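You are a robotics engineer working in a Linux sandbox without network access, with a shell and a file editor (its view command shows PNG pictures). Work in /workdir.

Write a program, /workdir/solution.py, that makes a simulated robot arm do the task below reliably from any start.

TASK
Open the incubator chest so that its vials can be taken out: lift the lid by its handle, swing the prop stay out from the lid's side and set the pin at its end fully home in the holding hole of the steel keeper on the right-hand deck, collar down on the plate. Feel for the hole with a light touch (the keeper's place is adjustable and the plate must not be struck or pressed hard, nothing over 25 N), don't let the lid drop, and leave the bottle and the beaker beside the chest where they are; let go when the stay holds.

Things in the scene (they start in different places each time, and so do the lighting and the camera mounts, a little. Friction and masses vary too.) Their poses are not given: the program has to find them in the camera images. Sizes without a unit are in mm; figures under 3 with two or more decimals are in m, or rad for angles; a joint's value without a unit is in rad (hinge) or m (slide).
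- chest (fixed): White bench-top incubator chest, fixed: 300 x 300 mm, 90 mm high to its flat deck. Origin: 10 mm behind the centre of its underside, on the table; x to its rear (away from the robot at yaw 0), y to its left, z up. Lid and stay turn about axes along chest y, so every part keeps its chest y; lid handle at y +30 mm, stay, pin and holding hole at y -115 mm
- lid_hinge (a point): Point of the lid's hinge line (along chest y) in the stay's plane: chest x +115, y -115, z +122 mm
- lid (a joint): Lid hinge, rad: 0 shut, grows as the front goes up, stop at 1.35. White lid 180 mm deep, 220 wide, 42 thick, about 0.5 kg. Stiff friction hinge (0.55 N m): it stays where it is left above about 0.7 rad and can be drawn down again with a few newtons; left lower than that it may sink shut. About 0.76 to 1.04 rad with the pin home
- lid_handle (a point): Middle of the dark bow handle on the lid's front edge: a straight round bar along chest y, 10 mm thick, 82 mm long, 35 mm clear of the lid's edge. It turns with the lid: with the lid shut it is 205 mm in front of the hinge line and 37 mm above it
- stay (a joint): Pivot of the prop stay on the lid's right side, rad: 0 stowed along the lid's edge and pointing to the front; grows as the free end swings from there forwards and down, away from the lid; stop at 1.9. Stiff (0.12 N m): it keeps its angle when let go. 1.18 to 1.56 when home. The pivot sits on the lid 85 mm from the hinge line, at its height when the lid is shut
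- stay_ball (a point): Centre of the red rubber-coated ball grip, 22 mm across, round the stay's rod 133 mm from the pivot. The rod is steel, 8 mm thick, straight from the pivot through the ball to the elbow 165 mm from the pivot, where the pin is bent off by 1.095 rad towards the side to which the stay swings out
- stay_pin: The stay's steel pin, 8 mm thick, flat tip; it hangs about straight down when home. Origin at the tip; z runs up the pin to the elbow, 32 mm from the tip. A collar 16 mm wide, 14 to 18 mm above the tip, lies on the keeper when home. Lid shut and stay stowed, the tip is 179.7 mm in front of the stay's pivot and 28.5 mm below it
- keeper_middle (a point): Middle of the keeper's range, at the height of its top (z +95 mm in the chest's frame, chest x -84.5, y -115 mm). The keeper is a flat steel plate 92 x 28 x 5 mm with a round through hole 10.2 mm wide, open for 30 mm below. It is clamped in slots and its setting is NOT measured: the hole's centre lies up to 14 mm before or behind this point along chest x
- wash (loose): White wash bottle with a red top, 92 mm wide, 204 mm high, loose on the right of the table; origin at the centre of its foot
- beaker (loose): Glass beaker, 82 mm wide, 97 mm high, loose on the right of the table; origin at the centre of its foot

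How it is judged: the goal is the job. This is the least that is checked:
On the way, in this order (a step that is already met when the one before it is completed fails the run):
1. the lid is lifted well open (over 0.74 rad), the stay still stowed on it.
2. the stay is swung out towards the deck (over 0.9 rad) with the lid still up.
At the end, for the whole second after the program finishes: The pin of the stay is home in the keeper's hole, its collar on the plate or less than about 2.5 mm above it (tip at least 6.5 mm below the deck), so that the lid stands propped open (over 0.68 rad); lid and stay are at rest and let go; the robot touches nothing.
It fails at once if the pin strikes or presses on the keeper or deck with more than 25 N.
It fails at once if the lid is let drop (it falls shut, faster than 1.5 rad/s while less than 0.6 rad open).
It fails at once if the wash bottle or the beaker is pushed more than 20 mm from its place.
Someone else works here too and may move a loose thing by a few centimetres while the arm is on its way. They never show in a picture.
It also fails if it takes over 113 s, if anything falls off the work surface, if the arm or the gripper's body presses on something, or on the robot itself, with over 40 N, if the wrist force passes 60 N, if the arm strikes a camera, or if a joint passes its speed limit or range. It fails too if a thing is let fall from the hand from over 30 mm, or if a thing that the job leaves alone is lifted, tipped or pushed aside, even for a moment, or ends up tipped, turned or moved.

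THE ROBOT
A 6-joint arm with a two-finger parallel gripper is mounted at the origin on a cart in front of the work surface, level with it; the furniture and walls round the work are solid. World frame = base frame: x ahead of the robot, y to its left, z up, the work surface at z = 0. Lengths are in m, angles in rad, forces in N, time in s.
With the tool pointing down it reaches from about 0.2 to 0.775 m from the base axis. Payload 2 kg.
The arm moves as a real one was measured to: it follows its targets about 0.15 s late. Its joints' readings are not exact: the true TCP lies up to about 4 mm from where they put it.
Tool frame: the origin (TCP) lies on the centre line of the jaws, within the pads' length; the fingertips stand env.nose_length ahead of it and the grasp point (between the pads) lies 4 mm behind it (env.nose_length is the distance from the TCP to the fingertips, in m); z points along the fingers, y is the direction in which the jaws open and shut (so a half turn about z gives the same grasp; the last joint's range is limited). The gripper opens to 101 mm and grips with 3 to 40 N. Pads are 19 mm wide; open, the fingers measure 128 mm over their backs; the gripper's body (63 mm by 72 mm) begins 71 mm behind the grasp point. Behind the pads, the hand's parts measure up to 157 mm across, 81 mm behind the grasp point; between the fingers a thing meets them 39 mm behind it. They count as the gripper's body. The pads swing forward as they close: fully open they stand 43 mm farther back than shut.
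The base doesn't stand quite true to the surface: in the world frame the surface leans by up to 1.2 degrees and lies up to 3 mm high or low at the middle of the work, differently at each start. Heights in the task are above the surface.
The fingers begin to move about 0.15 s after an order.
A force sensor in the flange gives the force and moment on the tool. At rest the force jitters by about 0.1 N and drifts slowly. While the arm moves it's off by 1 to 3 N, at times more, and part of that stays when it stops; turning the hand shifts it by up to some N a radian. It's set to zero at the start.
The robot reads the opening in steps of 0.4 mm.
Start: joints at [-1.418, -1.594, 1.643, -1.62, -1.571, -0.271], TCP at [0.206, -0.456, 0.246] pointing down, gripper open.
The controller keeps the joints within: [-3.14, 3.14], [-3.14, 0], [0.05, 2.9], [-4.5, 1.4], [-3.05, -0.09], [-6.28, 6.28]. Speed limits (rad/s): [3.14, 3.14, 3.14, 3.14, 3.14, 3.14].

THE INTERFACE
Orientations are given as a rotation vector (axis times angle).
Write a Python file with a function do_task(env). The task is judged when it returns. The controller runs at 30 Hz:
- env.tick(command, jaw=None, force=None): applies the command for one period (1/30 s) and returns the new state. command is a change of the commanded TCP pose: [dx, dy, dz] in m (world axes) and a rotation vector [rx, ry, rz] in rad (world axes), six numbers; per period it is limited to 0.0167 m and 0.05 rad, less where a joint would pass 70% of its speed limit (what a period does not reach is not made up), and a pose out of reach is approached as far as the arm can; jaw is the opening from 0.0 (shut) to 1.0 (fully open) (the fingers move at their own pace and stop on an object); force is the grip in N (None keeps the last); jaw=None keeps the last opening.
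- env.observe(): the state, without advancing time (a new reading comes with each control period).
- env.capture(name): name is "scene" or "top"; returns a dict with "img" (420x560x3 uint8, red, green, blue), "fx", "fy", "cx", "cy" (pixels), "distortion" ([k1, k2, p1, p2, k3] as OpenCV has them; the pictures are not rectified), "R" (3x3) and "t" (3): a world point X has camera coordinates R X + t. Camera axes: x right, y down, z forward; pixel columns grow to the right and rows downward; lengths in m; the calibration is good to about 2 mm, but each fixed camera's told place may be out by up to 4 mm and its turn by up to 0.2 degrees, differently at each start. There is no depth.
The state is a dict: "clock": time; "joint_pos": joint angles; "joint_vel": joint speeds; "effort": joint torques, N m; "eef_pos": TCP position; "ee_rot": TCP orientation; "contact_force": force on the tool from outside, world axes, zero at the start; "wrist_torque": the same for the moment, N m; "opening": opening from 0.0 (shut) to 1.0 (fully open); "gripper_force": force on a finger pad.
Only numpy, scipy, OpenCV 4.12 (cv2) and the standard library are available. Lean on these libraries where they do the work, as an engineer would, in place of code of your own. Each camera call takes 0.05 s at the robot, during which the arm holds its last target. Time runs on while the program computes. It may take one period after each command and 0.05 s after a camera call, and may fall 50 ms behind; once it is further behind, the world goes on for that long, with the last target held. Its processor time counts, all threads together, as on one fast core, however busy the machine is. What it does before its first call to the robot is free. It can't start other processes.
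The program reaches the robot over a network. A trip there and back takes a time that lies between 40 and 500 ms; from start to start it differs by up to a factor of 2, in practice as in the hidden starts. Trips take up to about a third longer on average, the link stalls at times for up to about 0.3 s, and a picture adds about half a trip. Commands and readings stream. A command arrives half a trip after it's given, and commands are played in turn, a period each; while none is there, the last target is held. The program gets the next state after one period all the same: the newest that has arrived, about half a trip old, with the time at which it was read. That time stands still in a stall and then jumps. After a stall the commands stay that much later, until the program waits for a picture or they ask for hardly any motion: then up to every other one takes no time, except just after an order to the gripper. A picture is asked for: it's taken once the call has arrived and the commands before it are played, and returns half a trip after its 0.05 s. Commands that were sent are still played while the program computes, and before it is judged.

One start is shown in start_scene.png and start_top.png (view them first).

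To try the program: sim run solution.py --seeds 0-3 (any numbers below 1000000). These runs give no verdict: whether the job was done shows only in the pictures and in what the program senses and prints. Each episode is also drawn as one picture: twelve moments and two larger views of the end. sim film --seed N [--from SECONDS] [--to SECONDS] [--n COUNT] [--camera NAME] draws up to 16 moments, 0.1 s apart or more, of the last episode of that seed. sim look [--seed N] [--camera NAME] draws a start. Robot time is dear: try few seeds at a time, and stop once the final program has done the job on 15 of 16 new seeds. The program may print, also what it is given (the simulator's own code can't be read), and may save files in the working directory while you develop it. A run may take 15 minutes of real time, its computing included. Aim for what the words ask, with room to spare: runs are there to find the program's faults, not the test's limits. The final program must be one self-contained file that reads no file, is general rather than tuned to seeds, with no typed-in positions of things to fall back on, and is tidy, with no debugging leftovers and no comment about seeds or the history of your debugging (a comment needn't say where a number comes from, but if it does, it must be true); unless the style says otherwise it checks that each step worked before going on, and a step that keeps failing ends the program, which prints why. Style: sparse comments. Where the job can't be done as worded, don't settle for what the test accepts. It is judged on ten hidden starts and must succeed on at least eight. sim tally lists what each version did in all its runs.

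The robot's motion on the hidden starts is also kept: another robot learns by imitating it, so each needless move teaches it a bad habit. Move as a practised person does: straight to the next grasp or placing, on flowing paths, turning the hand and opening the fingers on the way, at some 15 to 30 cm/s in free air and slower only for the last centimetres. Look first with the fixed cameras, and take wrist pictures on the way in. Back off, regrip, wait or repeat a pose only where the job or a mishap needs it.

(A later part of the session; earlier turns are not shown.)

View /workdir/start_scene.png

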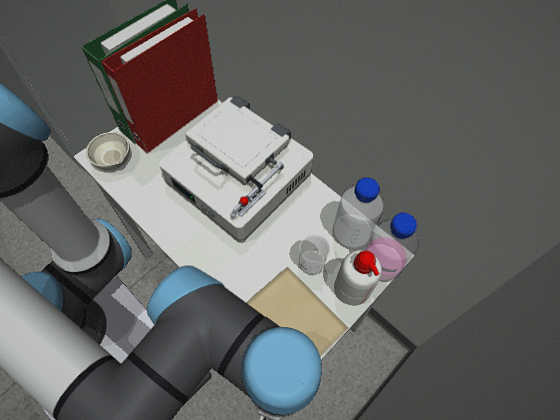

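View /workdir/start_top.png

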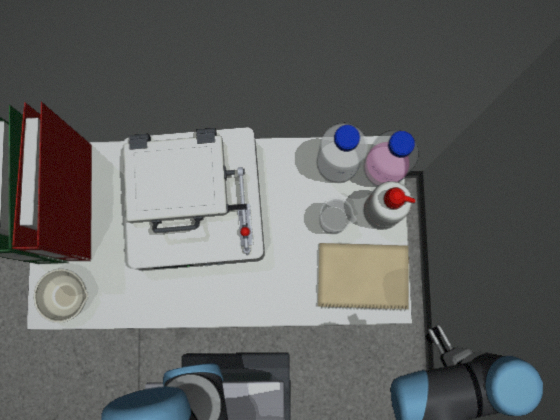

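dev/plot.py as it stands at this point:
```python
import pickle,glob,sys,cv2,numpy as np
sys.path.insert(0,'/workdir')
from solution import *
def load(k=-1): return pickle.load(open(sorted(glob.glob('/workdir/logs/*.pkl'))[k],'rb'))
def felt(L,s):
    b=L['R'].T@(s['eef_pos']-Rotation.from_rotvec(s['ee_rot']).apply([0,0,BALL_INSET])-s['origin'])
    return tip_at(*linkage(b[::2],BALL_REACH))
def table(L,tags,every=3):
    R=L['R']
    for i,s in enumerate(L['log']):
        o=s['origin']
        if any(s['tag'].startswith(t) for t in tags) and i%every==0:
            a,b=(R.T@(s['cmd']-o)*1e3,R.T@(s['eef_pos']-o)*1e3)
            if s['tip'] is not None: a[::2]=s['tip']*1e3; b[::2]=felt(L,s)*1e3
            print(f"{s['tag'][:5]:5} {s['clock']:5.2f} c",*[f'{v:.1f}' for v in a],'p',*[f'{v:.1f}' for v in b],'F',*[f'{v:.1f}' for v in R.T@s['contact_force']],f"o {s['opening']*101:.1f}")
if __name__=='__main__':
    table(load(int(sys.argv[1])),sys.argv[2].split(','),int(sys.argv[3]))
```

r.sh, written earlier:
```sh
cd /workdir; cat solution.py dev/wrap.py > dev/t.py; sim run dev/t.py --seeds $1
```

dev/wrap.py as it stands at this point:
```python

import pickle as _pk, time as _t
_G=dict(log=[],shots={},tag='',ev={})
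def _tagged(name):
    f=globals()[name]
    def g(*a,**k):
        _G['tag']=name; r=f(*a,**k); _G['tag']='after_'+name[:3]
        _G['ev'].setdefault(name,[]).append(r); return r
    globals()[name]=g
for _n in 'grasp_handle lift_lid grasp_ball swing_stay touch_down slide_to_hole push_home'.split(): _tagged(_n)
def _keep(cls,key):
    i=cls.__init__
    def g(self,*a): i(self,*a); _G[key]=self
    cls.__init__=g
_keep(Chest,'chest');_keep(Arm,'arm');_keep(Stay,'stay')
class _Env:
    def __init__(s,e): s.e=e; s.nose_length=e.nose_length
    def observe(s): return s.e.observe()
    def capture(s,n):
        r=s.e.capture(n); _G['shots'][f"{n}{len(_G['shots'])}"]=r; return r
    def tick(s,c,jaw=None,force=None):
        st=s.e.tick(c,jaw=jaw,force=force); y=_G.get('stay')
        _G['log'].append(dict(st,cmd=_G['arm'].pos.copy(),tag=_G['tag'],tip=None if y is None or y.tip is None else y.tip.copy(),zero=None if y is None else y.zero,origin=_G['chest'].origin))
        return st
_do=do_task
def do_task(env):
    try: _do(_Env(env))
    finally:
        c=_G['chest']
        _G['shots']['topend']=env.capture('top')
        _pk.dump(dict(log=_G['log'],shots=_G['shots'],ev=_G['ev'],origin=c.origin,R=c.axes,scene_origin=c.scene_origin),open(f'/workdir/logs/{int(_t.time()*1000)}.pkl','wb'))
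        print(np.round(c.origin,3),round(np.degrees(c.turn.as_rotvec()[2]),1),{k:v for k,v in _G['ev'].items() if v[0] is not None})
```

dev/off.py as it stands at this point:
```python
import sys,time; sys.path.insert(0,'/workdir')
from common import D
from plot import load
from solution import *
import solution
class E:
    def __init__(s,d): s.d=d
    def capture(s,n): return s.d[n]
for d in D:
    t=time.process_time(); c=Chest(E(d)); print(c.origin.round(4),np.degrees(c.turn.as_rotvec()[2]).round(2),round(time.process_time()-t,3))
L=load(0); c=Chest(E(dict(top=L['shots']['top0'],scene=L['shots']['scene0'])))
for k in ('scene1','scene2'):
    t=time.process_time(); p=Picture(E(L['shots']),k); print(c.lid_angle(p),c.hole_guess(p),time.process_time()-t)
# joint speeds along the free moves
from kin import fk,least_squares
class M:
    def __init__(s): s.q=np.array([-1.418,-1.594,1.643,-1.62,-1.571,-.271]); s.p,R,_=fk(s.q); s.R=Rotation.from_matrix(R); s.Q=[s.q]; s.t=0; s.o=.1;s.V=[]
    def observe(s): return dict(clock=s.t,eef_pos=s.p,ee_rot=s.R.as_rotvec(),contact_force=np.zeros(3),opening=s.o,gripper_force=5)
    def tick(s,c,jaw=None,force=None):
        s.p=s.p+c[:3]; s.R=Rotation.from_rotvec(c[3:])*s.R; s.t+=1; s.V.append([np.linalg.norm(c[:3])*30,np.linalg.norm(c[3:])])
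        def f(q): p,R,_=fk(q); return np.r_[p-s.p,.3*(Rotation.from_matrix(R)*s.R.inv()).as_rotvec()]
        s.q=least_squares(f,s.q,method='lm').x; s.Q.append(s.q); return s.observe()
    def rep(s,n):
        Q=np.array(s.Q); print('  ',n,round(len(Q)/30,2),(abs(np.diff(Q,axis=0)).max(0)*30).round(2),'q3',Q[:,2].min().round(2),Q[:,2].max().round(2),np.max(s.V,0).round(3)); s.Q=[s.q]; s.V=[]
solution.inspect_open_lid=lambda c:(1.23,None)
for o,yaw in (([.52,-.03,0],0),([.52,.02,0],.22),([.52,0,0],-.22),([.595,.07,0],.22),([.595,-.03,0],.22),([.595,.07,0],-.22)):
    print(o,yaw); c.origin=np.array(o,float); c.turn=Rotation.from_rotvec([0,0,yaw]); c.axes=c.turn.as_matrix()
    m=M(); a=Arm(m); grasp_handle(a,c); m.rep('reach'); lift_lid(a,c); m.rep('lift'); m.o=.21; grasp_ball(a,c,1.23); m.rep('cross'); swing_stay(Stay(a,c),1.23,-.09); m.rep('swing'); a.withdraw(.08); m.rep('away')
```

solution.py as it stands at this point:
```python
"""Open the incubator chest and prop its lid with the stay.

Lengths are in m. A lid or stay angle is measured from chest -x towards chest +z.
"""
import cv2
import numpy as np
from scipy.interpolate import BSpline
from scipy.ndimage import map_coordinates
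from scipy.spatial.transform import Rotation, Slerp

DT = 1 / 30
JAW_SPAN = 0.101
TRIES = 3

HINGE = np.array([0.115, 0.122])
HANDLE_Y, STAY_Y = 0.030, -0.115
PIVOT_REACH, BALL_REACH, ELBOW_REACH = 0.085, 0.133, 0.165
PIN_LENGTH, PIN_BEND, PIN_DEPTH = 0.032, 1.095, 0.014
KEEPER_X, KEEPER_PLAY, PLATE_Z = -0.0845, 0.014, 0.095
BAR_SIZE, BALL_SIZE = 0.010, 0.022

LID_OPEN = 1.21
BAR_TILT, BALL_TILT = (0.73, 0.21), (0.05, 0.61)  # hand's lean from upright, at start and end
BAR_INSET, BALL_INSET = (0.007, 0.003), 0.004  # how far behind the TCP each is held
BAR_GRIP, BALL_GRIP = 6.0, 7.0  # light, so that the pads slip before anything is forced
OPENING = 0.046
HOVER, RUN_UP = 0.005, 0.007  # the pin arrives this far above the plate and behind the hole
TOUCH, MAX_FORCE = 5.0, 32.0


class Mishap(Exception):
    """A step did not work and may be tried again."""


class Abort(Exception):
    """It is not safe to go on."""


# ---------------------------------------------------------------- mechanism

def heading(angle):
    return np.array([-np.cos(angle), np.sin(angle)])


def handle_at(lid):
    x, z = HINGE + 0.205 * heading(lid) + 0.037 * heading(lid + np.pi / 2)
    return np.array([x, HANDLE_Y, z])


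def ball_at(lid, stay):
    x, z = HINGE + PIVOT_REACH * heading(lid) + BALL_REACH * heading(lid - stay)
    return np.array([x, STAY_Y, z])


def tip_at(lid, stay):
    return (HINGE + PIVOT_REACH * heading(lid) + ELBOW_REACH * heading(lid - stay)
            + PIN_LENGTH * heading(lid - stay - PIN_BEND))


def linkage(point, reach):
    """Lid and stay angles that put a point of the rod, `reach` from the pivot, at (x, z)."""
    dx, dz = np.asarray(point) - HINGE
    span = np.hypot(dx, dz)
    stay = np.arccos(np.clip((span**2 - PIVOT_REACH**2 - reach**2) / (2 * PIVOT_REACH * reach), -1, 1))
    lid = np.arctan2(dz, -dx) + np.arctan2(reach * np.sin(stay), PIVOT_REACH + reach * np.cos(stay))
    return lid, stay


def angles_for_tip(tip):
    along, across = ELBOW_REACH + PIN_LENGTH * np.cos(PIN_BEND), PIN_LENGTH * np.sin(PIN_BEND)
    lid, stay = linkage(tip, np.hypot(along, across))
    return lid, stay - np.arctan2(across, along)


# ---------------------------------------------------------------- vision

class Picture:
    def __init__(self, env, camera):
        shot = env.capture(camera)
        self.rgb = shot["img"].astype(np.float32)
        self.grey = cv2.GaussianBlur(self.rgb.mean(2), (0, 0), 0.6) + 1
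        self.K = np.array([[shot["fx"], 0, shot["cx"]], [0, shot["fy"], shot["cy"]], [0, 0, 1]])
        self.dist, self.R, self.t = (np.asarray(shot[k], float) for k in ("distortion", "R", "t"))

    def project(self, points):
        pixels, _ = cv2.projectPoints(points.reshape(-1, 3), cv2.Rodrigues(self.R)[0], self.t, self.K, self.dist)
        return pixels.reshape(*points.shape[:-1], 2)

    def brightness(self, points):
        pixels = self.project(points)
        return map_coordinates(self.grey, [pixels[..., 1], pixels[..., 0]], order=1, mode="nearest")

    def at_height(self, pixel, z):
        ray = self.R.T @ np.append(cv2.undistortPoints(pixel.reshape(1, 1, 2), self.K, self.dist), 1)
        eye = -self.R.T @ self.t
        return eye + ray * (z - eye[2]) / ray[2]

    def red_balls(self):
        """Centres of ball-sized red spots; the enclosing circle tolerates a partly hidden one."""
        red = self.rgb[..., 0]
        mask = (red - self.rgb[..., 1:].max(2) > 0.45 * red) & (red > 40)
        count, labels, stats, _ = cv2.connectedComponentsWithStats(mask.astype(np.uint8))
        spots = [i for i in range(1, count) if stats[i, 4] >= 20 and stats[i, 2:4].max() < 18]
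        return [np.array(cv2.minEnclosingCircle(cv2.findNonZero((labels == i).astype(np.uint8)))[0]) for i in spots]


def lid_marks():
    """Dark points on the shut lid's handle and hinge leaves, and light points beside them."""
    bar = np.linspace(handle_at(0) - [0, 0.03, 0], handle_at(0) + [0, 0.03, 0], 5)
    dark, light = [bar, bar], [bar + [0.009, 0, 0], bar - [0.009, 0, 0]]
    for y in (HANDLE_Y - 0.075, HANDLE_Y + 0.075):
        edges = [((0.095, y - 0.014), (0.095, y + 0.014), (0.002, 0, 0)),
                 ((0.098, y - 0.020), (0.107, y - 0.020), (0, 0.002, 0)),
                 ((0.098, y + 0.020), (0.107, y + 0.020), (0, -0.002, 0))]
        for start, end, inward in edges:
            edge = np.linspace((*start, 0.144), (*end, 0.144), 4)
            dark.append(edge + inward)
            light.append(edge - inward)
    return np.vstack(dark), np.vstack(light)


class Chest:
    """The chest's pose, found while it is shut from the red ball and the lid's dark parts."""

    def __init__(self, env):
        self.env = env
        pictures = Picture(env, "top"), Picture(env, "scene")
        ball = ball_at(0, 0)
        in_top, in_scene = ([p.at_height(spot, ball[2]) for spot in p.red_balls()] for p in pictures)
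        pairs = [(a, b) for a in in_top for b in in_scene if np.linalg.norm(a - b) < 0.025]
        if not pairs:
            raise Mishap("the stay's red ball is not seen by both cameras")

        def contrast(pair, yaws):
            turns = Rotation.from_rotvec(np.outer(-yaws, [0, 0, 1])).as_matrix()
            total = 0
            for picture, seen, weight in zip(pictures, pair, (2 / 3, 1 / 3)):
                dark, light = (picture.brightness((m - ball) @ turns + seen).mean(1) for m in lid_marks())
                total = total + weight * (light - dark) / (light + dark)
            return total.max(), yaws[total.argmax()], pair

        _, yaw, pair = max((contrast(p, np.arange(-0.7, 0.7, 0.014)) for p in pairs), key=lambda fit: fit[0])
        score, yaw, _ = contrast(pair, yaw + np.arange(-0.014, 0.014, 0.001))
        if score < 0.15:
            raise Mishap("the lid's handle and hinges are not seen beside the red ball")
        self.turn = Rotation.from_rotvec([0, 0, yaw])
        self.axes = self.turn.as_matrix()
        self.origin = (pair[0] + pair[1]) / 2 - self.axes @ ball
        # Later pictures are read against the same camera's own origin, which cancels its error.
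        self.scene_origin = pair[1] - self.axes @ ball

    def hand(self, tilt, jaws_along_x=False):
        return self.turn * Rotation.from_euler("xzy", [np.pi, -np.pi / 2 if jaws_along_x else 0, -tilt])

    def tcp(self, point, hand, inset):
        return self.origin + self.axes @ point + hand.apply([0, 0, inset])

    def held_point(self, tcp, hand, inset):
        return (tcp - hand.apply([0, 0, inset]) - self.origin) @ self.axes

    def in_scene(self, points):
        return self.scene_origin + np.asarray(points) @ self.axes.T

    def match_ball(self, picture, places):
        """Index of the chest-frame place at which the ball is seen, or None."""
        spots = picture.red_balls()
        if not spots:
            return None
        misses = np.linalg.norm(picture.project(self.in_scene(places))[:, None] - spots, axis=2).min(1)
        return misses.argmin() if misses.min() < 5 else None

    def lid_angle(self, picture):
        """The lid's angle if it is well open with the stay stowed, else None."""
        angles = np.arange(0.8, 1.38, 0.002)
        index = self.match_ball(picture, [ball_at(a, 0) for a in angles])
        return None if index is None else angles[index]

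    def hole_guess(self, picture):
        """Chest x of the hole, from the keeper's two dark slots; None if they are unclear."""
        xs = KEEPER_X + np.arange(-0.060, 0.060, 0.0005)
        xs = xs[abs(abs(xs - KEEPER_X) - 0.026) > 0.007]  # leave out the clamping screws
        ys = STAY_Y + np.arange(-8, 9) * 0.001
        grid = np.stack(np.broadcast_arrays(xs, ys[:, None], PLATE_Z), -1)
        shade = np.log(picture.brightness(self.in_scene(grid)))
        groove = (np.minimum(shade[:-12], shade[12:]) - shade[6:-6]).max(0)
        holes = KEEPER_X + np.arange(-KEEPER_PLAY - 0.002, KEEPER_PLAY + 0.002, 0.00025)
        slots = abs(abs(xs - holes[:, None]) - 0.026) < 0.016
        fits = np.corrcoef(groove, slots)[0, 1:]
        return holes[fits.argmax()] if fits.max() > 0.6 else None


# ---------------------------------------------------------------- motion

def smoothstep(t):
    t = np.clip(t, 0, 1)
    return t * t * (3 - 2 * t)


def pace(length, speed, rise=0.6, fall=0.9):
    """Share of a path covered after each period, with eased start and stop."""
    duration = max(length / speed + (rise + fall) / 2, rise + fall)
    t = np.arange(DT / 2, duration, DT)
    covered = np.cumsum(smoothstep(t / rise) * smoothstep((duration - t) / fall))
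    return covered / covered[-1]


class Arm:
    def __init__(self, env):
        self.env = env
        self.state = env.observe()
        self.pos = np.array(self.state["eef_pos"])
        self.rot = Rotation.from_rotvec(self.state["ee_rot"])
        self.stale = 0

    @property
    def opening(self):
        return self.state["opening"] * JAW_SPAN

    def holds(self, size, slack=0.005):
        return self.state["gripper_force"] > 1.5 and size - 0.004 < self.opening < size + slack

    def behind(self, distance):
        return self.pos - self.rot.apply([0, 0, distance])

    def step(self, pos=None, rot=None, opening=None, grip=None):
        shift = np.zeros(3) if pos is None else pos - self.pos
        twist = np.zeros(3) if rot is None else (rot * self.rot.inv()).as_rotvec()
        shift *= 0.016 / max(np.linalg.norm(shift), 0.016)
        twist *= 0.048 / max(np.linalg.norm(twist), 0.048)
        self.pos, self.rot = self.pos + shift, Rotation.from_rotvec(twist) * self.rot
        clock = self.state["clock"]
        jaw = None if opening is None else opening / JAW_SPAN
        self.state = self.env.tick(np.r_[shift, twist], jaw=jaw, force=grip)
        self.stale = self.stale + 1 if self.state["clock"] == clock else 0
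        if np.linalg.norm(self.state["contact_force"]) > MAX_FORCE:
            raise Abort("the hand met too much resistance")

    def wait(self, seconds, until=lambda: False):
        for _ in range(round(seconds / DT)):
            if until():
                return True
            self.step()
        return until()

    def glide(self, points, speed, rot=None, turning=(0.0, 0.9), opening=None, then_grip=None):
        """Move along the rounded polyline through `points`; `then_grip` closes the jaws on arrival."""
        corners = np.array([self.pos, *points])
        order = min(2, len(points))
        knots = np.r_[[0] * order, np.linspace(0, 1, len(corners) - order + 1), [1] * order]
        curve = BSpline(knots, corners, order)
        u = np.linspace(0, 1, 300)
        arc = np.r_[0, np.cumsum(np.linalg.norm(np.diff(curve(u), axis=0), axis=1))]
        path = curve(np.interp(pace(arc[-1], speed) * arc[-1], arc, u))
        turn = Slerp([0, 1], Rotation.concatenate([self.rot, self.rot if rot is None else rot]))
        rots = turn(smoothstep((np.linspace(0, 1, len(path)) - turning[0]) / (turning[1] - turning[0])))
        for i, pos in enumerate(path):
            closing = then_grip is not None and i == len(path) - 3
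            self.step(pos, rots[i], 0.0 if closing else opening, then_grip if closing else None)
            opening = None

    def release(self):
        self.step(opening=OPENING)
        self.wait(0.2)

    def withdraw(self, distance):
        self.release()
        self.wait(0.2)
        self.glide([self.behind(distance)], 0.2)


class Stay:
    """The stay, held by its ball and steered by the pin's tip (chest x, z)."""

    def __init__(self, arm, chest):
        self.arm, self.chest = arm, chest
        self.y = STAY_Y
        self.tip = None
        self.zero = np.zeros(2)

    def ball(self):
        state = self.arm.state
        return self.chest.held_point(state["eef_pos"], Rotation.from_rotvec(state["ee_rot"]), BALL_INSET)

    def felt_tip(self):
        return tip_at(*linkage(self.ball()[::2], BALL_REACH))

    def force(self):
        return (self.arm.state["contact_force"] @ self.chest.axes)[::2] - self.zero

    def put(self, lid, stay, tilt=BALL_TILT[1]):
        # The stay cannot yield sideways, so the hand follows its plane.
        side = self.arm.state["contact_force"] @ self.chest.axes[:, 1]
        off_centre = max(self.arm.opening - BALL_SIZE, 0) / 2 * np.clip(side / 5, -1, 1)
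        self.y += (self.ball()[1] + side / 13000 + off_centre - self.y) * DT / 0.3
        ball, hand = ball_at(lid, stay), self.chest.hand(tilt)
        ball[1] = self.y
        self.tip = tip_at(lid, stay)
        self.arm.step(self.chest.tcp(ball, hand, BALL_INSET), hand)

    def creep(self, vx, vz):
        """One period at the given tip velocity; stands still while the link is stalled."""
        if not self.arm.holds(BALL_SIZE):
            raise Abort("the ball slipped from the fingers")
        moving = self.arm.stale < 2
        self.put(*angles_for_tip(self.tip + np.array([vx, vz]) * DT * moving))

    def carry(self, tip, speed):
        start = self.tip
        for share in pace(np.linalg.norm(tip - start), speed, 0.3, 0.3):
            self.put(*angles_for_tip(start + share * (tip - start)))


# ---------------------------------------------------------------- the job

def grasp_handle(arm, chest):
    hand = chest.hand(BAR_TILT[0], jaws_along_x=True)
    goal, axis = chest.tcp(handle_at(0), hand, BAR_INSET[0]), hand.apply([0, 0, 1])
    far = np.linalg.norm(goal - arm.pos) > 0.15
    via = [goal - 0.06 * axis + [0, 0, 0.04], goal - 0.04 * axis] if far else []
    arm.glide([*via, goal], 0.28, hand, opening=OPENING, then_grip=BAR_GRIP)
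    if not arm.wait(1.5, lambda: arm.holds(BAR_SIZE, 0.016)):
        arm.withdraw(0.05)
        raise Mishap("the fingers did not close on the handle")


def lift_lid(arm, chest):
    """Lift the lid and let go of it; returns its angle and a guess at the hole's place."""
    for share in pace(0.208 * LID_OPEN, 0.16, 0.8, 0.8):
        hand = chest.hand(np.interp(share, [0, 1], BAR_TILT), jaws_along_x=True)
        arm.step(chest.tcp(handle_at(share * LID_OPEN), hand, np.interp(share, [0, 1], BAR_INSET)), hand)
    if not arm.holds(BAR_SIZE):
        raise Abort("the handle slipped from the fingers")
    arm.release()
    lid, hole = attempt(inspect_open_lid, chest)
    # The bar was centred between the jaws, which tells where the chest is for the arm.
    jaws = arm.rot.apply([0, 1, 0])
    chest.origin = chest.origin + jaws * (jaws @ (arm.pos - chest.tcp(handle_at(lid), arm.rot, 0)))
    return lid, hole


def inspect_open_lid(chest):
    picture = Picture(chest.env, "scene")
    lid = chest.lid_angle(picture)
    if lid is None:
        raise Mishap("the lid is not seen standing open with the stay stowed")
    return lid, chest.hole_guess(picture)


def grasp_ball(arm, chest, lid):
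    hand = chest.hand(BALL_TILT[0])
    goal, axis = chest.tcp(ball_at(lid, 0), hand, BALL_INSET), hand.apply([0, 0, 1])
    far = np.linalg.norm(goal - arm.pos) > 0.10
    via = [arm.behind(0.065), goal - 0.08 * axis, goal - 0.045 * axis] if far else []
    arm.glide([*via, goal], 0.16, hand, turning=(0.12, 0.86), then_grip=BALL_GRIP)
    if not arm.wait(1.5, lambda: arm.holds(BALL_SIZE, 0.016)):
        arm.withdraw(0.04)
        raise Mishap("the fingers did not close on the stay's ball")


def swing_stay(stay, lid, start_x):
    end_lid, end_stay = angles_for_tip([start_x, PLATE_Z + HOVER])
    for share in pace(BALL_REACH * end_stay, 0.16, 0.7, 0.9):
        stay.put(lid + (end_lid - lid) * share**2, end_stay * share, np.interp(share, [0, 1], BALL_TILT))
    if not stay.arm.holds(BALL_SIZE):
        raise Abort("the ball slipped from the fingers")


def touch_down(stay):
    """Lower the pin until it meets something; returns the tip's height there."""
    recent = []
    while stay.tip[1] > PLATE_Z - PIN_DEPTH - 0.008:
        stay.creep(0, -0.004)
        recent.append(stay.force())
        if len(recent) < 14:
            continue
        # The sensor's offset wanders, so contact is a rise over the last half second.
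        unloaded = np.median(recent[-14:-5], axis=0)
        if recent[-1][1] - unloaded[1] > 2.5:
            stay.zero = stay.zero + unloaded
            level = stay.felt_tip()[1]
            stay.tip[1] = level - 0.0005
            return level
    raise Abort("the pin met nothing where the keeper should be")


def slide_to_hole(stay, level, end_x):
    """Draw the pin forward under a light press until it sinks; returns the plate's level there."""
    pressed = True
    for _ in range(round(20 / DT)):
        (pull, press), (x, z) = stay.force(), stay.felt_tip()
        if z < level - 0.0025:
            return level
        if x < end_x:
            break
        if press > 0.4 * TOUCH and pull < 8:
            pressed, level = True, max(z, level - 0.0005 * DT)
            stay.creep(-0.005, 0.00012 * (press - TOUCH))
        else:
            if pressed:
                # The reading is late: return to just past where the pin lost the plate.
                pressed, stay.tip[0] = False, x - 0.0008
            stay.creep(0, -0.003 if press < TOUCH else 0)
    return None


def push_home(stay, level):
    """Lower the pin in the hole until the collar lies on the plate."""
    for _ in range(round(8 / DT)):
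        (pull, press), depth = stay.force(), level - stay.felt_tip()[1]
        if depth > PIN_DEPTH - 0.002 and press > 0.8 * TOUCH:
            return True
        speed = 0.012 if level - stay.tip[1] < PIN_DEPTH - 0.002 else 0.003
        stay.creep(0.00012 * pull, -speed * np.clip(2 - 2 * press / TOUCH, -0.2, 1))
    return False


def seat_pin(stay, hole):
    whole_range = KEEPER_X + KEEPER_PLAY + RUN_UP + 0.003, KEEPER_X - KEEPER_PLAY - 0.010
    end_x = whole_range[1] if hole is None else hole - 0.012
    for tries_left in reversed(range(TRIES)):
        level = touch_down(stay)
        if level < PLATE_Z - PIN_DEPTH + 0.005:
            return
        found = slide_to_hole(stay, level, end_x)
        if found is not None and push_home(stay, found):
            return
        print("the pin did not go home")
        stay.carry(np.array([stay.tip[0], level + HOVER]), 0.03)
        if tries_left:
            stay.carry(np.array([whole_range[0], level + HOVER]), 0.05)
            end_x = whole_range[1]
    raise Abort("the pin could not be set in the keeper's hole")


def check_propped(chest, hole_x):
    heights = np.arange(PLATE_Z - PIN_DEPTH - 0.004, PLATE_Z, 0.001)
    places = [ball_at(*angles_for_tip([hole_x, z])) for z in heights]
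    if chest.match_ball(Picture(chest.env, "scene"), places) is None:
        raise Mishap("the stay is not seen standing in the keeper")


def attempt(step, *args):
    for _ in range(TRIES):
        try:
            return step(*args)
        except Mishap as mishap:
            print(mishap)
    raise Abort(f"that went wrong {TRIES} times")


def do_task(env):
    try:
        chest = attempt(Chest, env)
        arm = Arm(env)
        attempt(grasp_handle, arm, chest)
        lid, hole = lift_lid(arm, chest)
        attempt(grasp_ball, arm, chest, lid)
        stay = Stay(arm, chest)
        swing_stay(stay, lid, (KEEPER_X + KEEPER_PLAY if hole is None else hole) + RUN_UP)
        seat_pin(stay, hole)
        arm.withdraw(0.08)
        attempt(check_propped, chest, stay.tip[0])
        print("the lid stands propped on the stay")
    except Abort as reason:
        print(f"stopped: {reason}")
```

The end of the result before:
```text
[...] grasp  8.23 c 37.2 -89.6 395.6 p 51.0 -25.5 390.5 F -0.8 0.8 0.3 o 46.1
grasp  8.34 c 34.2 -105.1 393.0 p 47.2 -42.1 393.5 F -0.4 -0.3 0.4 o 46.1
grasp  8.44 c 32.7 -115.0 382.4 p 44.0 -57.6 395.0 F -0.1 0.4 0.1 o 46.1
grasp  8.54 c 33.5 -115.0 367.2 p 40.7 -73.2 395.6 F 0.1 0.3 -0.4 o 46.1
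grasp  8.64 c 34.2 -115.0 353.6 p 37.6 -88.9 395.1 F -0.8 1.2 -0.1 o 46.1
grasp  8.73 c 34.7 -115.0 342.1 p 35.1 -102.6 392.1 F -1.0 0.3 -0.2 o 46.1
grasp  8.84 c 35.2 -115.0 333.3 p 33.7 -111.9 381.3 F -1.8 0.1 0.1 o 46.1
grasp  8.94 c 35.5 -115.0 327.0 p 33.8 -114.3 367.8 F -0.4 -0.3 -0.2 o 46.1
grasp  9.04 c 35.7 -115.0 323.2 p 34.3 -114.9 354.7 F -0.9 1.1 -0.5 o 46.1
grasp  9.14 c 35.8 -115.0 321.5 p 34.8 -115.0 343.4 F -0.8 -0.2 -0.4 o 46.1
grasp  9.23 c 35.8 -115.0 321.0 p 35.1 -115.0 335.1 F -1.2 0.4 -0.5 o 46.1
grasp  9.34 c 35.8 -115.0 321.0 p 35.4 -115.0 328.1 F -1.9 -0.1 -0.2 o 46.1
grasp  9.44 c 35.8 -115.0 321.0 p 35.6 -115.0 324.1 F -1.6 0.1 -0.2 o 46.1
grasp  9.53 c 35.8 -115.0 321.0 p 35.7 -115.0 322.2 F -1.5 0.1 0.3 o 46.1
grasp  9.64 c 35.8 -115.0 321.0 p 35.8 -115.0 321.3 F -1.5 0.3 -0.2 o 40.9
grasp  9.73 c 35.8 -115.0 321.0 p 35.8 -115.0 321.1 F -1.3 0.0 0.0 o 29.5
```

```bash
cd /workdir; cat > dev/ed1.py <<'E'
s=open('/workdir/solution.py').read()
def R(a,b):
    global s
    assert s.count(a)==1,(s.count(a),a); s=s.replace(a,b)
R("BAR_INSET, BALL_INSET = (0.007, 0.003), 0.004","BAR_INSET, BALL_INSET = (0.009, 0.002), 0.004")
R("BAR_GRIP, BALL_GRIP = 6.0, 7.0","BAR_GRIP, BALL_GRIP = 5.0, 7.0")
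R("""        shot = env.capture(camera)
""","""        self.camera = camera
        shot = env.capture(camera)
""")
R("""        self.scene_origin = pair[1] - self.axes @ ball
""","""        self.origin_for = {p.camera: seen - self.axes @ ball for p, seen in zip(pictures, pair)}
""")
R("""    def in_scene(self, points):
        return self.scene_origin + np.asarray(points) @ self.axes.T
""","""    def as_seen(self, picture, points):
        return self.origin_for[picture.camera] + np.asarray(points) @ self.axes.T
""")
R("self.in_scene(places)","self.as_seen(picture, places)")
R("self.in_scene(grid)","self.as_seen(picture, grid)")
R("""    duration = max(length / speed + (rise + fall) / 2, rise + fall)
    t = np.arange(DT / 2, duration, DT)
    covered = np.cumsum(smoothstep(t / rise) * smoothstep((duration - t) / fall))
""","""    scale = np.clip(np.sqrt(2 * length / (speed * (rise + fall))), 0.4, 1)
    rise, fall = scale * rise, scale * fall
    duration = length / (scale * speed) + (rise + fall) / 2
    t = np.arange(DT / 2, duration, DT)
    covered = np.cumsum(smoothstep(t / rise) * smoothstep((duration - t) / fall))
""")
R("""        self.state = env.observe()
        self.pos = np.array(self.state["eef_pos"])
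        self.rot = Rotation.from_rotvec(self.state["ee_rot"])
        self.stale = 0
""","""        self.synchronise()

    def synchronise(self):
        \"\"\"Take the pose read at rest as the commanded one.\"\"\"
        self.state = self.env.observe()
        self.pos = np.array(self.state["eef_pos"])
        self.rot = Rotation.from_rotvec(self.state["ee_rot"])
""")
R("""        clock = self.state["clock"]
""","")
R("""        self.stale = self.stale + 1 if self.state["clock"] == clock else 0
""","")
R("order = min(2, len(points))","order = min(3, len(points))")
R("""        self.release()
        self.wait(0.2)
        self.glide([self.behind(distance)], 0.2)
""","""        self.release()
        self.glide([self.behind(distance)], 0.2)

    def back_off(self):
        self.withdraw(0.05)
        self.wait(0.8)
        self.synchronise()
""")
R("""    def creep(self, vx, vz):
        \"\"\"One period at the given tip velocity; stands still while the link is stalled.\"\"\"
""","""    def creep(self, vx, vz, lead=0.002):
        \"\"\"One period at a tip velocity, never more than `lead` ahead of the (late) reading.\"\"\"
""")
R("""        moving = self.arm.stale < 2
        self.put(*angles_for_tip(self.tip + np.array([vx, vz]) * DT * moving))
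""","""        velocity = np.array([vx, vz])
        room = np.maximum(lead - np.sign(velocity) * (self.tip - self.felt_tip()), 0)
        self.put(*angles_for_tip(self.tip + np.clip(velocity * DT, -room, room)))
""")
R("via = [goal - 0.06 * axis + [0, 0, 0.04], goal - 0.04 * axis]","via = [goal - 0.07 * axis + [0, 0, 0.05], goal - 0.07 * axis]")
R("""        arm.withdraw(0.05)
        raise Mishap("the fingers did not close on the handle")""","""        arm.back_off()
        raise Mishap("the fingers did not close on the handle")""")
R("""        arm.step(chest.tcp(handle_at(share * LID_OPEN), hand, np.interp(share, [0, 1], BAR_INSET)), hand)
""","""        # Letting the bar run out along the pads keeps it from wedging between them.
        inset = np.interp((1 - share)**2, [0, 1], BAR_INSET[::-1])
        arm.step(chest.tcp(handle_at(share * LID_OPEN), hand, inset), hand)
""")
R("""        arm.withdraw(0.04)
""","""        arm.back_off()
""")
R("via = [arm.behind(0.065), goal - 0.08 * axis, goal - 0.045 * axis]","via = [arm.behind(0.07), goal - 0.09 * axis, goal - 0.065 * axis]")
R("""    while stay.tip[1] > PLATE_Z - PIN_DEPTH - 0.008:
        stay.creep(0, -0.004)
""","""    while stay.tip[1] > PLATE_Z - PIN_DEPTH - 0.008 and len(recent) < 12 / DT:
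        stay.creep(0, -0.005, 0.0018)
""")
R("stay.tip[1] = level - 0.0005","stay.tip[1] = level - 0.001")
R("""        if depth > PIN_DEPTH - 0.002 and press > 0.8 * TOUCH:
            return True
        speed = 0.012 if level - stay.tip[1] < PIN_DEPTH - 0.002 else 0.003
        stay.creep(0.00012 * pull, -speed * np.clip(2 - 2 * press / TOUCH, -0.2, 1))
""","""        if depth > PIN_DEPTH - 0.002 and press > 0.6 * TOUCH:
            return True
        speed, lead = (0.014, 0.006) if level - stay.tip[1] < PIN_DEPTH - 0.001 else (0.003, 0.0015)
        stay.creep(0.00012 * pull, -speed * np.clip(2 - 2 * press / TOUCH, -0.2, 1), lead)
""")
R("""    heights = np.arange(PLATE_Z - PIN_DEPTH - 0.004, PLATE_Z, 0.001)
    places = [ball_at(*angles_for_tip([hole_x, z])) for z in heights]
    if chest.match_ball(Picture(chest.env, "scene"), places) is None:
""","""    home = ball_at(*angles_for_tip([hole_x, PLATE_Z - PIN_DEPTH]))
    if chest.match_ball(Picture(chest.env, "top"), [home]) is None:
""")
open('/workdir/solution.py','w').write(s)
E
python3 dev/ed1.py; sed -i 's/scene_origin=c.scene_origin/origin_for=c.origin_for/' dev/wrap.py; (cd dev; sed -i "s/p=Picture(E(L\['shots'\]),k)/p=Picture(E(dict(scene=L['shots'][k])),'scene')/" off.py; python3 off.py | grep -E 'reach|cross|away')
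cat > dev/summ.py <<'E'
from plot import *
n=int(sys.argv[1])
for k in range(-n,0):
    L=load(k); R=L['R']; G=L['log']; ev=L['ev']
    def sel(t): return [s for s in G if s['tag'].startswith(t)]
    def pk(t,tare=False):
        S=sel(t); return max([np.linalg.norm(s['contact_force']) for s in S],default=0)
    out=f"T {G[-1]['clock']:.1f} o {L['origin'][:2].round(3)} yaw {np.degrees(np.arctan2(R[1,0],R[0,0])):5.1f} shift {(R.T@(G[-1]['origin']-G[0]['origin']))[0]*1e3:4.1f} | F "+' '.join(f"{t[:2]}{pk(t):3.0f}" for t in ('grasp_h','lift','grasp_b','swing','touch','slide','push','after_pus'))
    try:
        lid,hole=ev['lift_lid'][0]; P=sel('push'); end=felt(L,P[-1])*1e3
        out+=f" | lid {lid:.2f} seen {np.nan if hole is None else hole*1e3:.1f} felt-seen {end[0]-(np.nan if hole is None else hole*1e3):4.1f} z {ev['touch_down'][0]*1e3-95:4.1f} depth {ev['slide_to_hole'][-1]*1e3-end[1]:.1f} y {(R.T@(P[-1]['cmd']-L['origin']))[1]*1e3+115:4.1f} t "+' '.join(f"{len(sel(t))/30:.1f}" for t in ('touch','slide','push'))
        X=np.array([s['tip'][0] for s in sel('slide')]); out+=f" backs {(np.diff(X)>1e-4).sum()} n {len(ev['touch_down'])}"
        C=np.array([R.T@(s['eef_pos']-s['origin']) for s in sel('grasp_b')]); i=np.argmax(C[:,1]<-.109); out+=f" clr {(C[i,2]-C[-1,2])*1e3:.0f}"
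    except Exception as e: out+=f' ?? {e!r} {ev}'
    print(out)
E
sh dev/r.sh 0,8,11 | grep -vE "drawn|printed"; python3 dev/summ.py 3
```

```text
   reach 2.77 [1.07 0.7  0.58 1.45 0.41 0.66] q3 1.64 2.66 [0.28  0.028]
   cross 2.4 [0.3  0.14 0.38 0.45 0.11 1.64] q3 1.1 1.43 [0.16  0.046]
   away 1.37 [0.26 0.47 0.15 0.74 0.1  0.28] q3 2.37 2.45 [0.146 0.   ]
   reach 2.83 [1.   0.68 0.56 1.44 0.46 0.7 ] q3 1.64 2.64 [0.28  0.031]
   cross 2.4 [0.28 0.19 0.41 0.46 0.11 1.61] q3 1.06 1.44 [0.16  0.046]
   away 1.37 [0.25 0.41 0.15 0.7  0.07 0.28] q3 2.3 2.39 [0.146 0.   ]
   reach 2.93 [1.45 0.81 0.58 1.3  0.69 0.87] q3 1.64 2.61 [0.28  0.023]
   cross 2.4 [0.33 0.06 0.37 0.41 0.11 1.68] q3 1.19 1.41 [0.16  0.046]
   away 1.37 [0.23 0.57 0.17 0.78 0.11 0.21] q3 2.47 2.56 [0.146 0.   ]
   reach 3.1 [0.92 0.73 0.5  1.28 0.35 0.45] q3 1.64 2.52 [0.28  0.028]
   cross 2.4 [0.26 0.18 0.43 0.46 0.1  1.6 ] q3 0.81 1.2 [0.16  0.046]
   away 1.37 [0.18 0.41 0.07 0.54 0.07 0.18] q3 2.24 2.28 [0.146 0.   ]
   reach 2.8 [0.69 0.59 0.5  1.17 0.42 0.5 ] q3 1.64 2.5 [0.28  0.031]
   cross 2.4 [0.24 0.26 0.49 0.48 0.12 1.57] q3 0.75 1.23 [0.16  0.046]
   away 1.37 [0.18 0.35 0.08 0.52 0.06 0.2 ] q3 2.14 2.19 [0.146 0.   ]
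   reach 3.27 [1.13 0.78 0.52 0.9  0.52 0.58] q3 1.64 2.4 [0.28 0.02]
   cross 2.4 [0.29 0.08 0.4  0.38 0.12 1.64] q3 0.99 1.19 [0.16  0.046]
   away 1.37 [0.05 0.48 0.08 0.55 0.03 0.04] q3 2.38 2.42 [0.146 0.   ]
seed 0: ran (20.82 s)
  peaks (forces smoothed over 0.04 s; joint_speed as a share of its limit): {'wrist_N': 19.25, 'joint_speed': 0.52}
    the lid stands propped on the stay
    [ 0.566 -0.005  0.001] -10.5 {'lift_lid': [(np.float64(1.1980000000000004), np.float64(-0.07424999999999998))], 'touch_down': [np.float64(0.0999077600443647)], 'slide_to_hole': [np.float64(0.09949002918455335)], 'push_home': [True]}
seed 8: ran (21.8 s)
  peaks (forces smoothed over 0.04 s; joint_speed as a share of its limit): {'wrist_N': 11.26, 'joint_speed': 0.54}
    the lid stands propped on the stay
    [0.552 0.068 0.   ] 5.5 {'lift_lid': [(np.float64(1.2000000000000004), np.float64(-0.07374999999999998))], 'touch_down': [np.float64(0.09757002156887176)], 'slide_to_hole': [np.float64(0.09742174224263066)], 'push_home': [True]}
seed 11: ran (22.04 s)
  peaks (forces smoothed over 0.04 s; joint_speed as a share of its limit): {'wrist_N': 13.99, 'joint_speed': 0.57}
    the lid stands propped on the stay
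    [0.538 0.015 0.002] -10.2 {'lift_lid': [(np.float64(1.1720000000000004), np.float64(-0.09375))], 'touch_down': [np.float64(0.09497693130591103)], 'slide_to_hole': [np.float64(0.09478176395036275)], 'push_home': [True]}
3 run
T 18.7 o [ 0.566 -0.005] yaw -10.5 shift  2.4 | F gr 13 li 19 gr 17 sw 14 to  4 sl 16 pu  4 af 10 | lid 1.20 seen -74.2 felt-seen  3.0 z  4.9 depth 13.8 y -1.3 t 0.7 2.9 1.8 backs 2 n 1 clr 60
T 20.0 o [0.538 0.015] yaw -10.2 shift  7.7 | F gr  7 li 16 gr 11 sw 15 to  4 sl  9 pu  5 af 11 | lid 1.17 seen -93.8 felt-seen -0.9 z -0.0 depth 13.9 y  3.9 t 2.0 3.1 1.8 backs 1 n 1 clr 59
T 19.7 o [0.552 0.068] yaw   5.5 shift  2.0 | F gr  8 li 14 gr  6 sw 13 to 10 sl 12 pu 10 af 11 | lid 1.20 seen -73.7 felt-seen  0.2 z  2.6 depth 13.7 y  0.3 t 1.4 2.8 1.8 backs 1 n 1 clr 59
```

```bash
cd /workdir; python3 dev/plot.py -3 swing,touch,slide 3; python3 dev/plot.py -2 lift,swing 5
```

```text
swing  9.90 c -8.0 -115.4 358.1 p -7.7 -116.3 358.2 F -7.0 -11.1 4.1 o 21.4
swing 10.01 c -9.4 -115.9 357.2 p -7.7 -116.3 358.2 F -6.9 -11.0 4.4 o 21.4
swing 10.10 c -13.7 -116.3 354.6 p -7.7 -116.3 358.2 F -6.9 -11.1 4.3 o 21.4
swing 10.20 c -21.5 -116.5 349.3 p -7.7 -116.4 358.2 F -6.8 -10.5 4.3 o 21.4
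swing 10.31 c -32.6 -116.7 340.7 p -8.1 -116.5 358.0 F -6.0 -8.3 4.7 o 21.4
swing 10.40 c -45.9 -116.8 328.4 p -9.8 -116.7 357.1 F -6.0 -5.9 4.7 o 21.4
swing 10.50 c -59.7 -116.9 312.7 p -14.2 -116.8 354.7 F -5.5 -4.9 4.9 o 21.4
swing 10.60 c -72.0 -117.0 294.6 p -22.3 -116.9 349.2 F -4.8 -4.1 3.8 o 21.4
swing 10.70 c -82.1 -117.1 275.2 p -33.6 -117.0 339.8 F -3.8 -3.4 2.8 o 21.4
swing 10.80 c -89.8 -117.1 254.7 p -46.6 -117.1 327.1 F -4.0 -3.9 -0.2 o 21.4
swing 10.90 c -95.0 -117.2 233.4 p -59.7 -117.1 311.3 F -0.8 -2.9 -2.8 o 21.0
swing 11.01 c -97.6 -117.2 211.7 p -72.5 -117.2 292.0 F -2.2 -2.5 -1.8 o 21.0
swing 11.10 c -97.5 -117.3 189.8 p -81.4 -117.2 274.2 F -2.3 -2.8 -2.0 o 21.0
swing 11.20 c -94.9 -117.3 168.4 p -88.9 -117.2 253.8 F -3.7 -0.6 -2.0 o 21.0
swing 11.30 c -90.3 -117.3 149.0 p -93.9 -117.2 232.5 F -3.2 -1.2 -0.8 o 21.0
swing 11.40 c -84.5 -117.3 132.6 p -96.3 -117.2 210.7 F -2.7 -0.3 -1.7 o 21.0
swing 11.50 c -78.7 -117.2 119.8 p -96.1 -117.1 188.9 F -2.9 0.8 -2.8 o 21.0
swing 11.60 c -73.8 -117.2 110.5 p -93.4 -117.0 167.9 F -3.5 1.6 -1.2 o 21.0
swing 11.70 c -70.2 -117.1 104.5 p -89.0 -116.9 148.8 F -3.0 1.8 -1.3 o 21.0
swing 11.81 c -68.1 -117.0 101.3 p -83.2 -116.8 131.7 F -3.2 2.3 -1.4 o 21.0
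swing 11.90 c -67.3 -116.9 100.1 p -78.3 -116.7 120.3 F -2.1 2.4 -1.7 o 21.0
swing 12.00 c -67.2 -116.8 100.0 p -73.7 -116.6 111.2 F -2.5 2.0 -2.0 o 21.0
touch 12.10 c -67.2 -116.7 100.0 p -70.4 -116.5 105.3 F -2.7 1.9 -1.8 o 21.0
touch 12.20 c -67.2 -116.6 100.0 p -68.4 -116.4 102.0 F -2.6 1.5 -1.3 o 21.0
touch 12.31 c -67.2 -116.5 99.7 p -67.5 -116.4 100.7 F -3.0 1.0 -1.3 o 21.0
touch 12.41 c -67.2 -116.4 99.2 p -67.2 -116.3 100.3 F -3.3 0.7 -1.3 o 21.0
touch 12.50 c -67.2 -116.4 98.7 p -67.2 -116.3 100.2 F -3.0 0.3 -1.1 o 21.0
touch 12.60 c -67.2 -116.3 98.4 p -67.1 -116.3 100.1 F -2.5 0.0 -1.0 o 21.0
touch 12.70 c -67.2 -116.3 98.2 p -67.1 -116.3 99.9 F -3.8 -0.1 1.3 o 21.0
slide 12.80 c -67.7 -116.3 98.9 p -67.0 -116.2 99.8 F -5.4 0.1 4.4 o 21.0
slide 12.91 c -68.2 -116.3 98.9 p -67.0 -116.2 99.6 F -6.4 -0.2 6.3 o 21.0
slide 13.01 c -68.7 -116.3 98.9 p -67.0 -116.2 99.7 F -5.6 -0.4 6.2 o 21.0
slide 13.10 c -69.1 -116.3 99.0 p -67.2 -116.3 99.8 F 0.3 -0.9 1.3 o 21.0
slide 13.20 c -68.2 -116.3 98.8 p -67.6 -116.2 99.8 F 1.4 -1.5 0.8 o 21.0
slide 13.30 c -68.2 -116.3 98.5 p -68.1 -116.2 99.9 F 1.4 -2.0 -0.1 o 21.0
slide 13.40 c -68.2 -116.3 98.2 p -68.5 -116.2 99.9 F 1.0 -1.9 0.2 o 21.0
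slide 13.49 c -68.2 -116.3 97.9 p -68.5 -116.2 99.8 F -2.9 -1.3 2.0 o 21.0
slide 13.61 c -68.7 -116.3 97.9 p -68.2 -116.3 99.6 F -10.0 -0.5 6.8 o 21.0
slide 13.71 c -69.2 -116.3 98.0 p -68.1 -116.3 99.5 F -11.9 -0.3 9.3 o 21.0
slide 13.80 c -69.7 -116.3 98.1 p -68.0 -116.3 99.4 F -11.9 -0.4 10.1 o 21.0
slide 13.90 c -70.1 -116.3 98.1 p -68.2 -116.3 99.4 F -7.1 -0.7 8.2 o 21.0
slide 14.00 c -70.4 -116.3 98.2 p -68.5 -116.3 99.5 F 0.4 -0.9 4.5 o 21.0
slide 14.11 c -70.7 -116.3 98.2 p -68.9 -116.3 99.6 F 1.7 -1.1 3.5 o 21.0
slide 14.20 c -71.2 -116.4 98.2 p -69.3 -116.3 99.6 F 1.8 -1.1 3.1 o 21.0
slide 14.30 c -71.6 -116.4 98.1 p -69.7 -116.3 99.6 F 1.8 -1.1 3.0 o 21.0
slide 14.40 c -71.9 -116.4 98.1 p -70.0 -116.3 99.6 F 2.0 -1.4 2.7 o 21.0
slide 14.50 c -72.3 -116.4 98.1 p -70.4 -116.3 99.6 F 1.9 -1.1 2.9 o 21.0
slide 14.60 c -72.7 -116.4 98.1 p -70.8 -116.3 99.5 F 1.9 -1.2 2.6 o 21.0
slide 14.70 c -73.1 -116.4 98.1 p -71.2 -116.3 99.5 F 1.8 -1.5 1.9 o 21.0
slide 14.80 c -72.1 -116.4 97.9 p -71.8 -116.3 98.7 F 0.9 -1.9 -2.3 o 21.0
slide 14.91 c -72.1 -116.4 97.6 p -72.2 -116.3 98.6 F 1.0 -1.8 -2.3 o 21.0
slide 15.01 c -72.1 -116.4 97.3 p -72.6 -116.3 98.6 F 0.5 -1.8 -2.2 o 21.0
slide 15.10 c -72.1 -116.4 97.0 p -72.4 -116.3 98.3 F -2.6 -1.2 -1.6 o 21.0
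slide 15.21 c -72.1 -116.4 96.7 p -72.1 -116.3 97.9 F -2.9 -1.6 -1.7 o 21.0
slide 15.31 c -72.1 -116.4 96.4 p -72.0 -116.3 97.7 F -2.6 -1.3 -1.6 o 21.0
slide 15.41 c -72.1 -116.4 96.1 p -72.0 -116.3 97.4 F -2.2 -1.6 -1.5 o 21.0
slide 15.50 c -72.1 -116.4 95.8 p -72.0 -116.3 97.1 F -1.8 -1.8 -1.8 o 21.0
lift_  4.12 c -84.0 30.0 152.3 p -83.3 30.0 153.6 F 6.3 0.4 2.7 o 11.4
lift_  4.28 c -83.8 30.0 154.1 p -83.2 30.0 153.6 F 5.6 0.7 2.8 o 11.1
lift_  4.45 c -82.6 30.0 161.9 p -83.2 30.0 153.7 F 6.7 1.0 1.6 o 11.1
lift_  4.61 c -79.2 30.0 177.6 p -83.2 29.9 155.1 F 6.6 0.6 -4.8 o 9.6
lift_  4.78 c -72.1 30.0 199.8 p -82.7 29.9 161.5 F 0.9 0.6 -9.0 o 9.6
lift_  4.95 c -61.0 30.0 224.1 p -79.2 30.0 176.5 F -5.2 -0.1 -8.1 o 9.6
lift_  5.12 c -46.6 30.0 246.8 p -72.2 30.2 197.9 F -14.6 0.9 -3.4 o 9.6
lift_  5.28 c -29.4 30.0 267.3 p -61.3 30.3 222.1 F -13.4 1.8 -2.3 o 9.6
lift_  5.45 c -9.6 30.0 285.2 p -47.1 30.5 245.0 F -11.0 3.8 -2.5 o 9.6
lift_  5.62 c 12.3 30.0 300.3 p -30.0 30.7 265.8 F -11.7 5.6 -0.8 o 9.6
lift_  5.78 c 35.6 30.0 312.2 p -10.4 30.9 284.2 F -11.6 5.0 0.2 o 9.6
lift_  5.95 c 56.2 30.0 319.7 p 11.4 30.9 299.7 F -9.8 5.9 1.6 o 9.6
lift_  6.12 c 70.1 30.0 323.4 p 34.4 30.9 311.7 F -9.3 6.1 3.6 o 9.6
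lift_  6.28 c 76.5 30.0 324.7 p 54.7 30.9 319.5 F -8.3 6.2 4.3 o 9.6
lift_  6.44 c 77.7 30.0 324.9 p 68.1 31.0 323.3 F -8.0 6.2 5.3 o 9.6
lift_  6.62 c 77.7 30.0 324.9 p 75.4 31.0 324.9 F -7.7 7.0 5.7 o 9.6
swing  9.80 c -14.0 -114.3 354.8 p -13.9 -114.1 354.9 F -2.7 10.3 9.3 o 31.0
swing  9.97 c -16.6 -111.9 353.2 p -13.8 -113.6 354.9 F -2.2 10.5 8.5 o 29.9
swing 10.13 c -27.5 -110.6 345.6 p -13.9 -112.8 354.9 F -1.8 10.1 9.9 o 28.4
swing 10.29 c -47.7 -109.8 328.1 p -16.4 -111.0 353.5 F -1.3 9.9 9.9 o 24.3
swing 10.47 c -71.6 -109.4 299.2 p -27.0 -109.5 347.2 F -1.4 9.9 8.8 o 21.4
swing 10.63 c -91.0 -109.2 263.1 p -47.5 -109.4 328.5 F -1.7 5.0 6.4 o 21.4
swing 10.80 c -102.9 -109.2 222.3 p -70.5 -109.5 299.7 F 2.0 1.5 0.5 o 21.0
swing 10.96 c -106.1 -109.3 179.7 p -88.7 -109.6 265.8 F 3.6 -0.9 0.1 o 21.0
swing 11.12 c -101.5 -109.5 142.9 p -101.0 -109.8 225.4 F 1.7 -3.1 0.6 o 21.0
swing 11.30 c -94.1 -109.8 117.5 p -104.6 -110.1 181.2 F 1.7 -3.1 0.8 o 21.0
swing 11.47 c -88.7 -110.1 104.2 p -100.6 -110.3 144.8 F 0.8 -3.0 0.7 o 21.0
swing 11.63 c -86.8 -110.4 100.2 p -94.1 -110.5 119.4 F 0.8 -2.9 1.6 o 21.0
```

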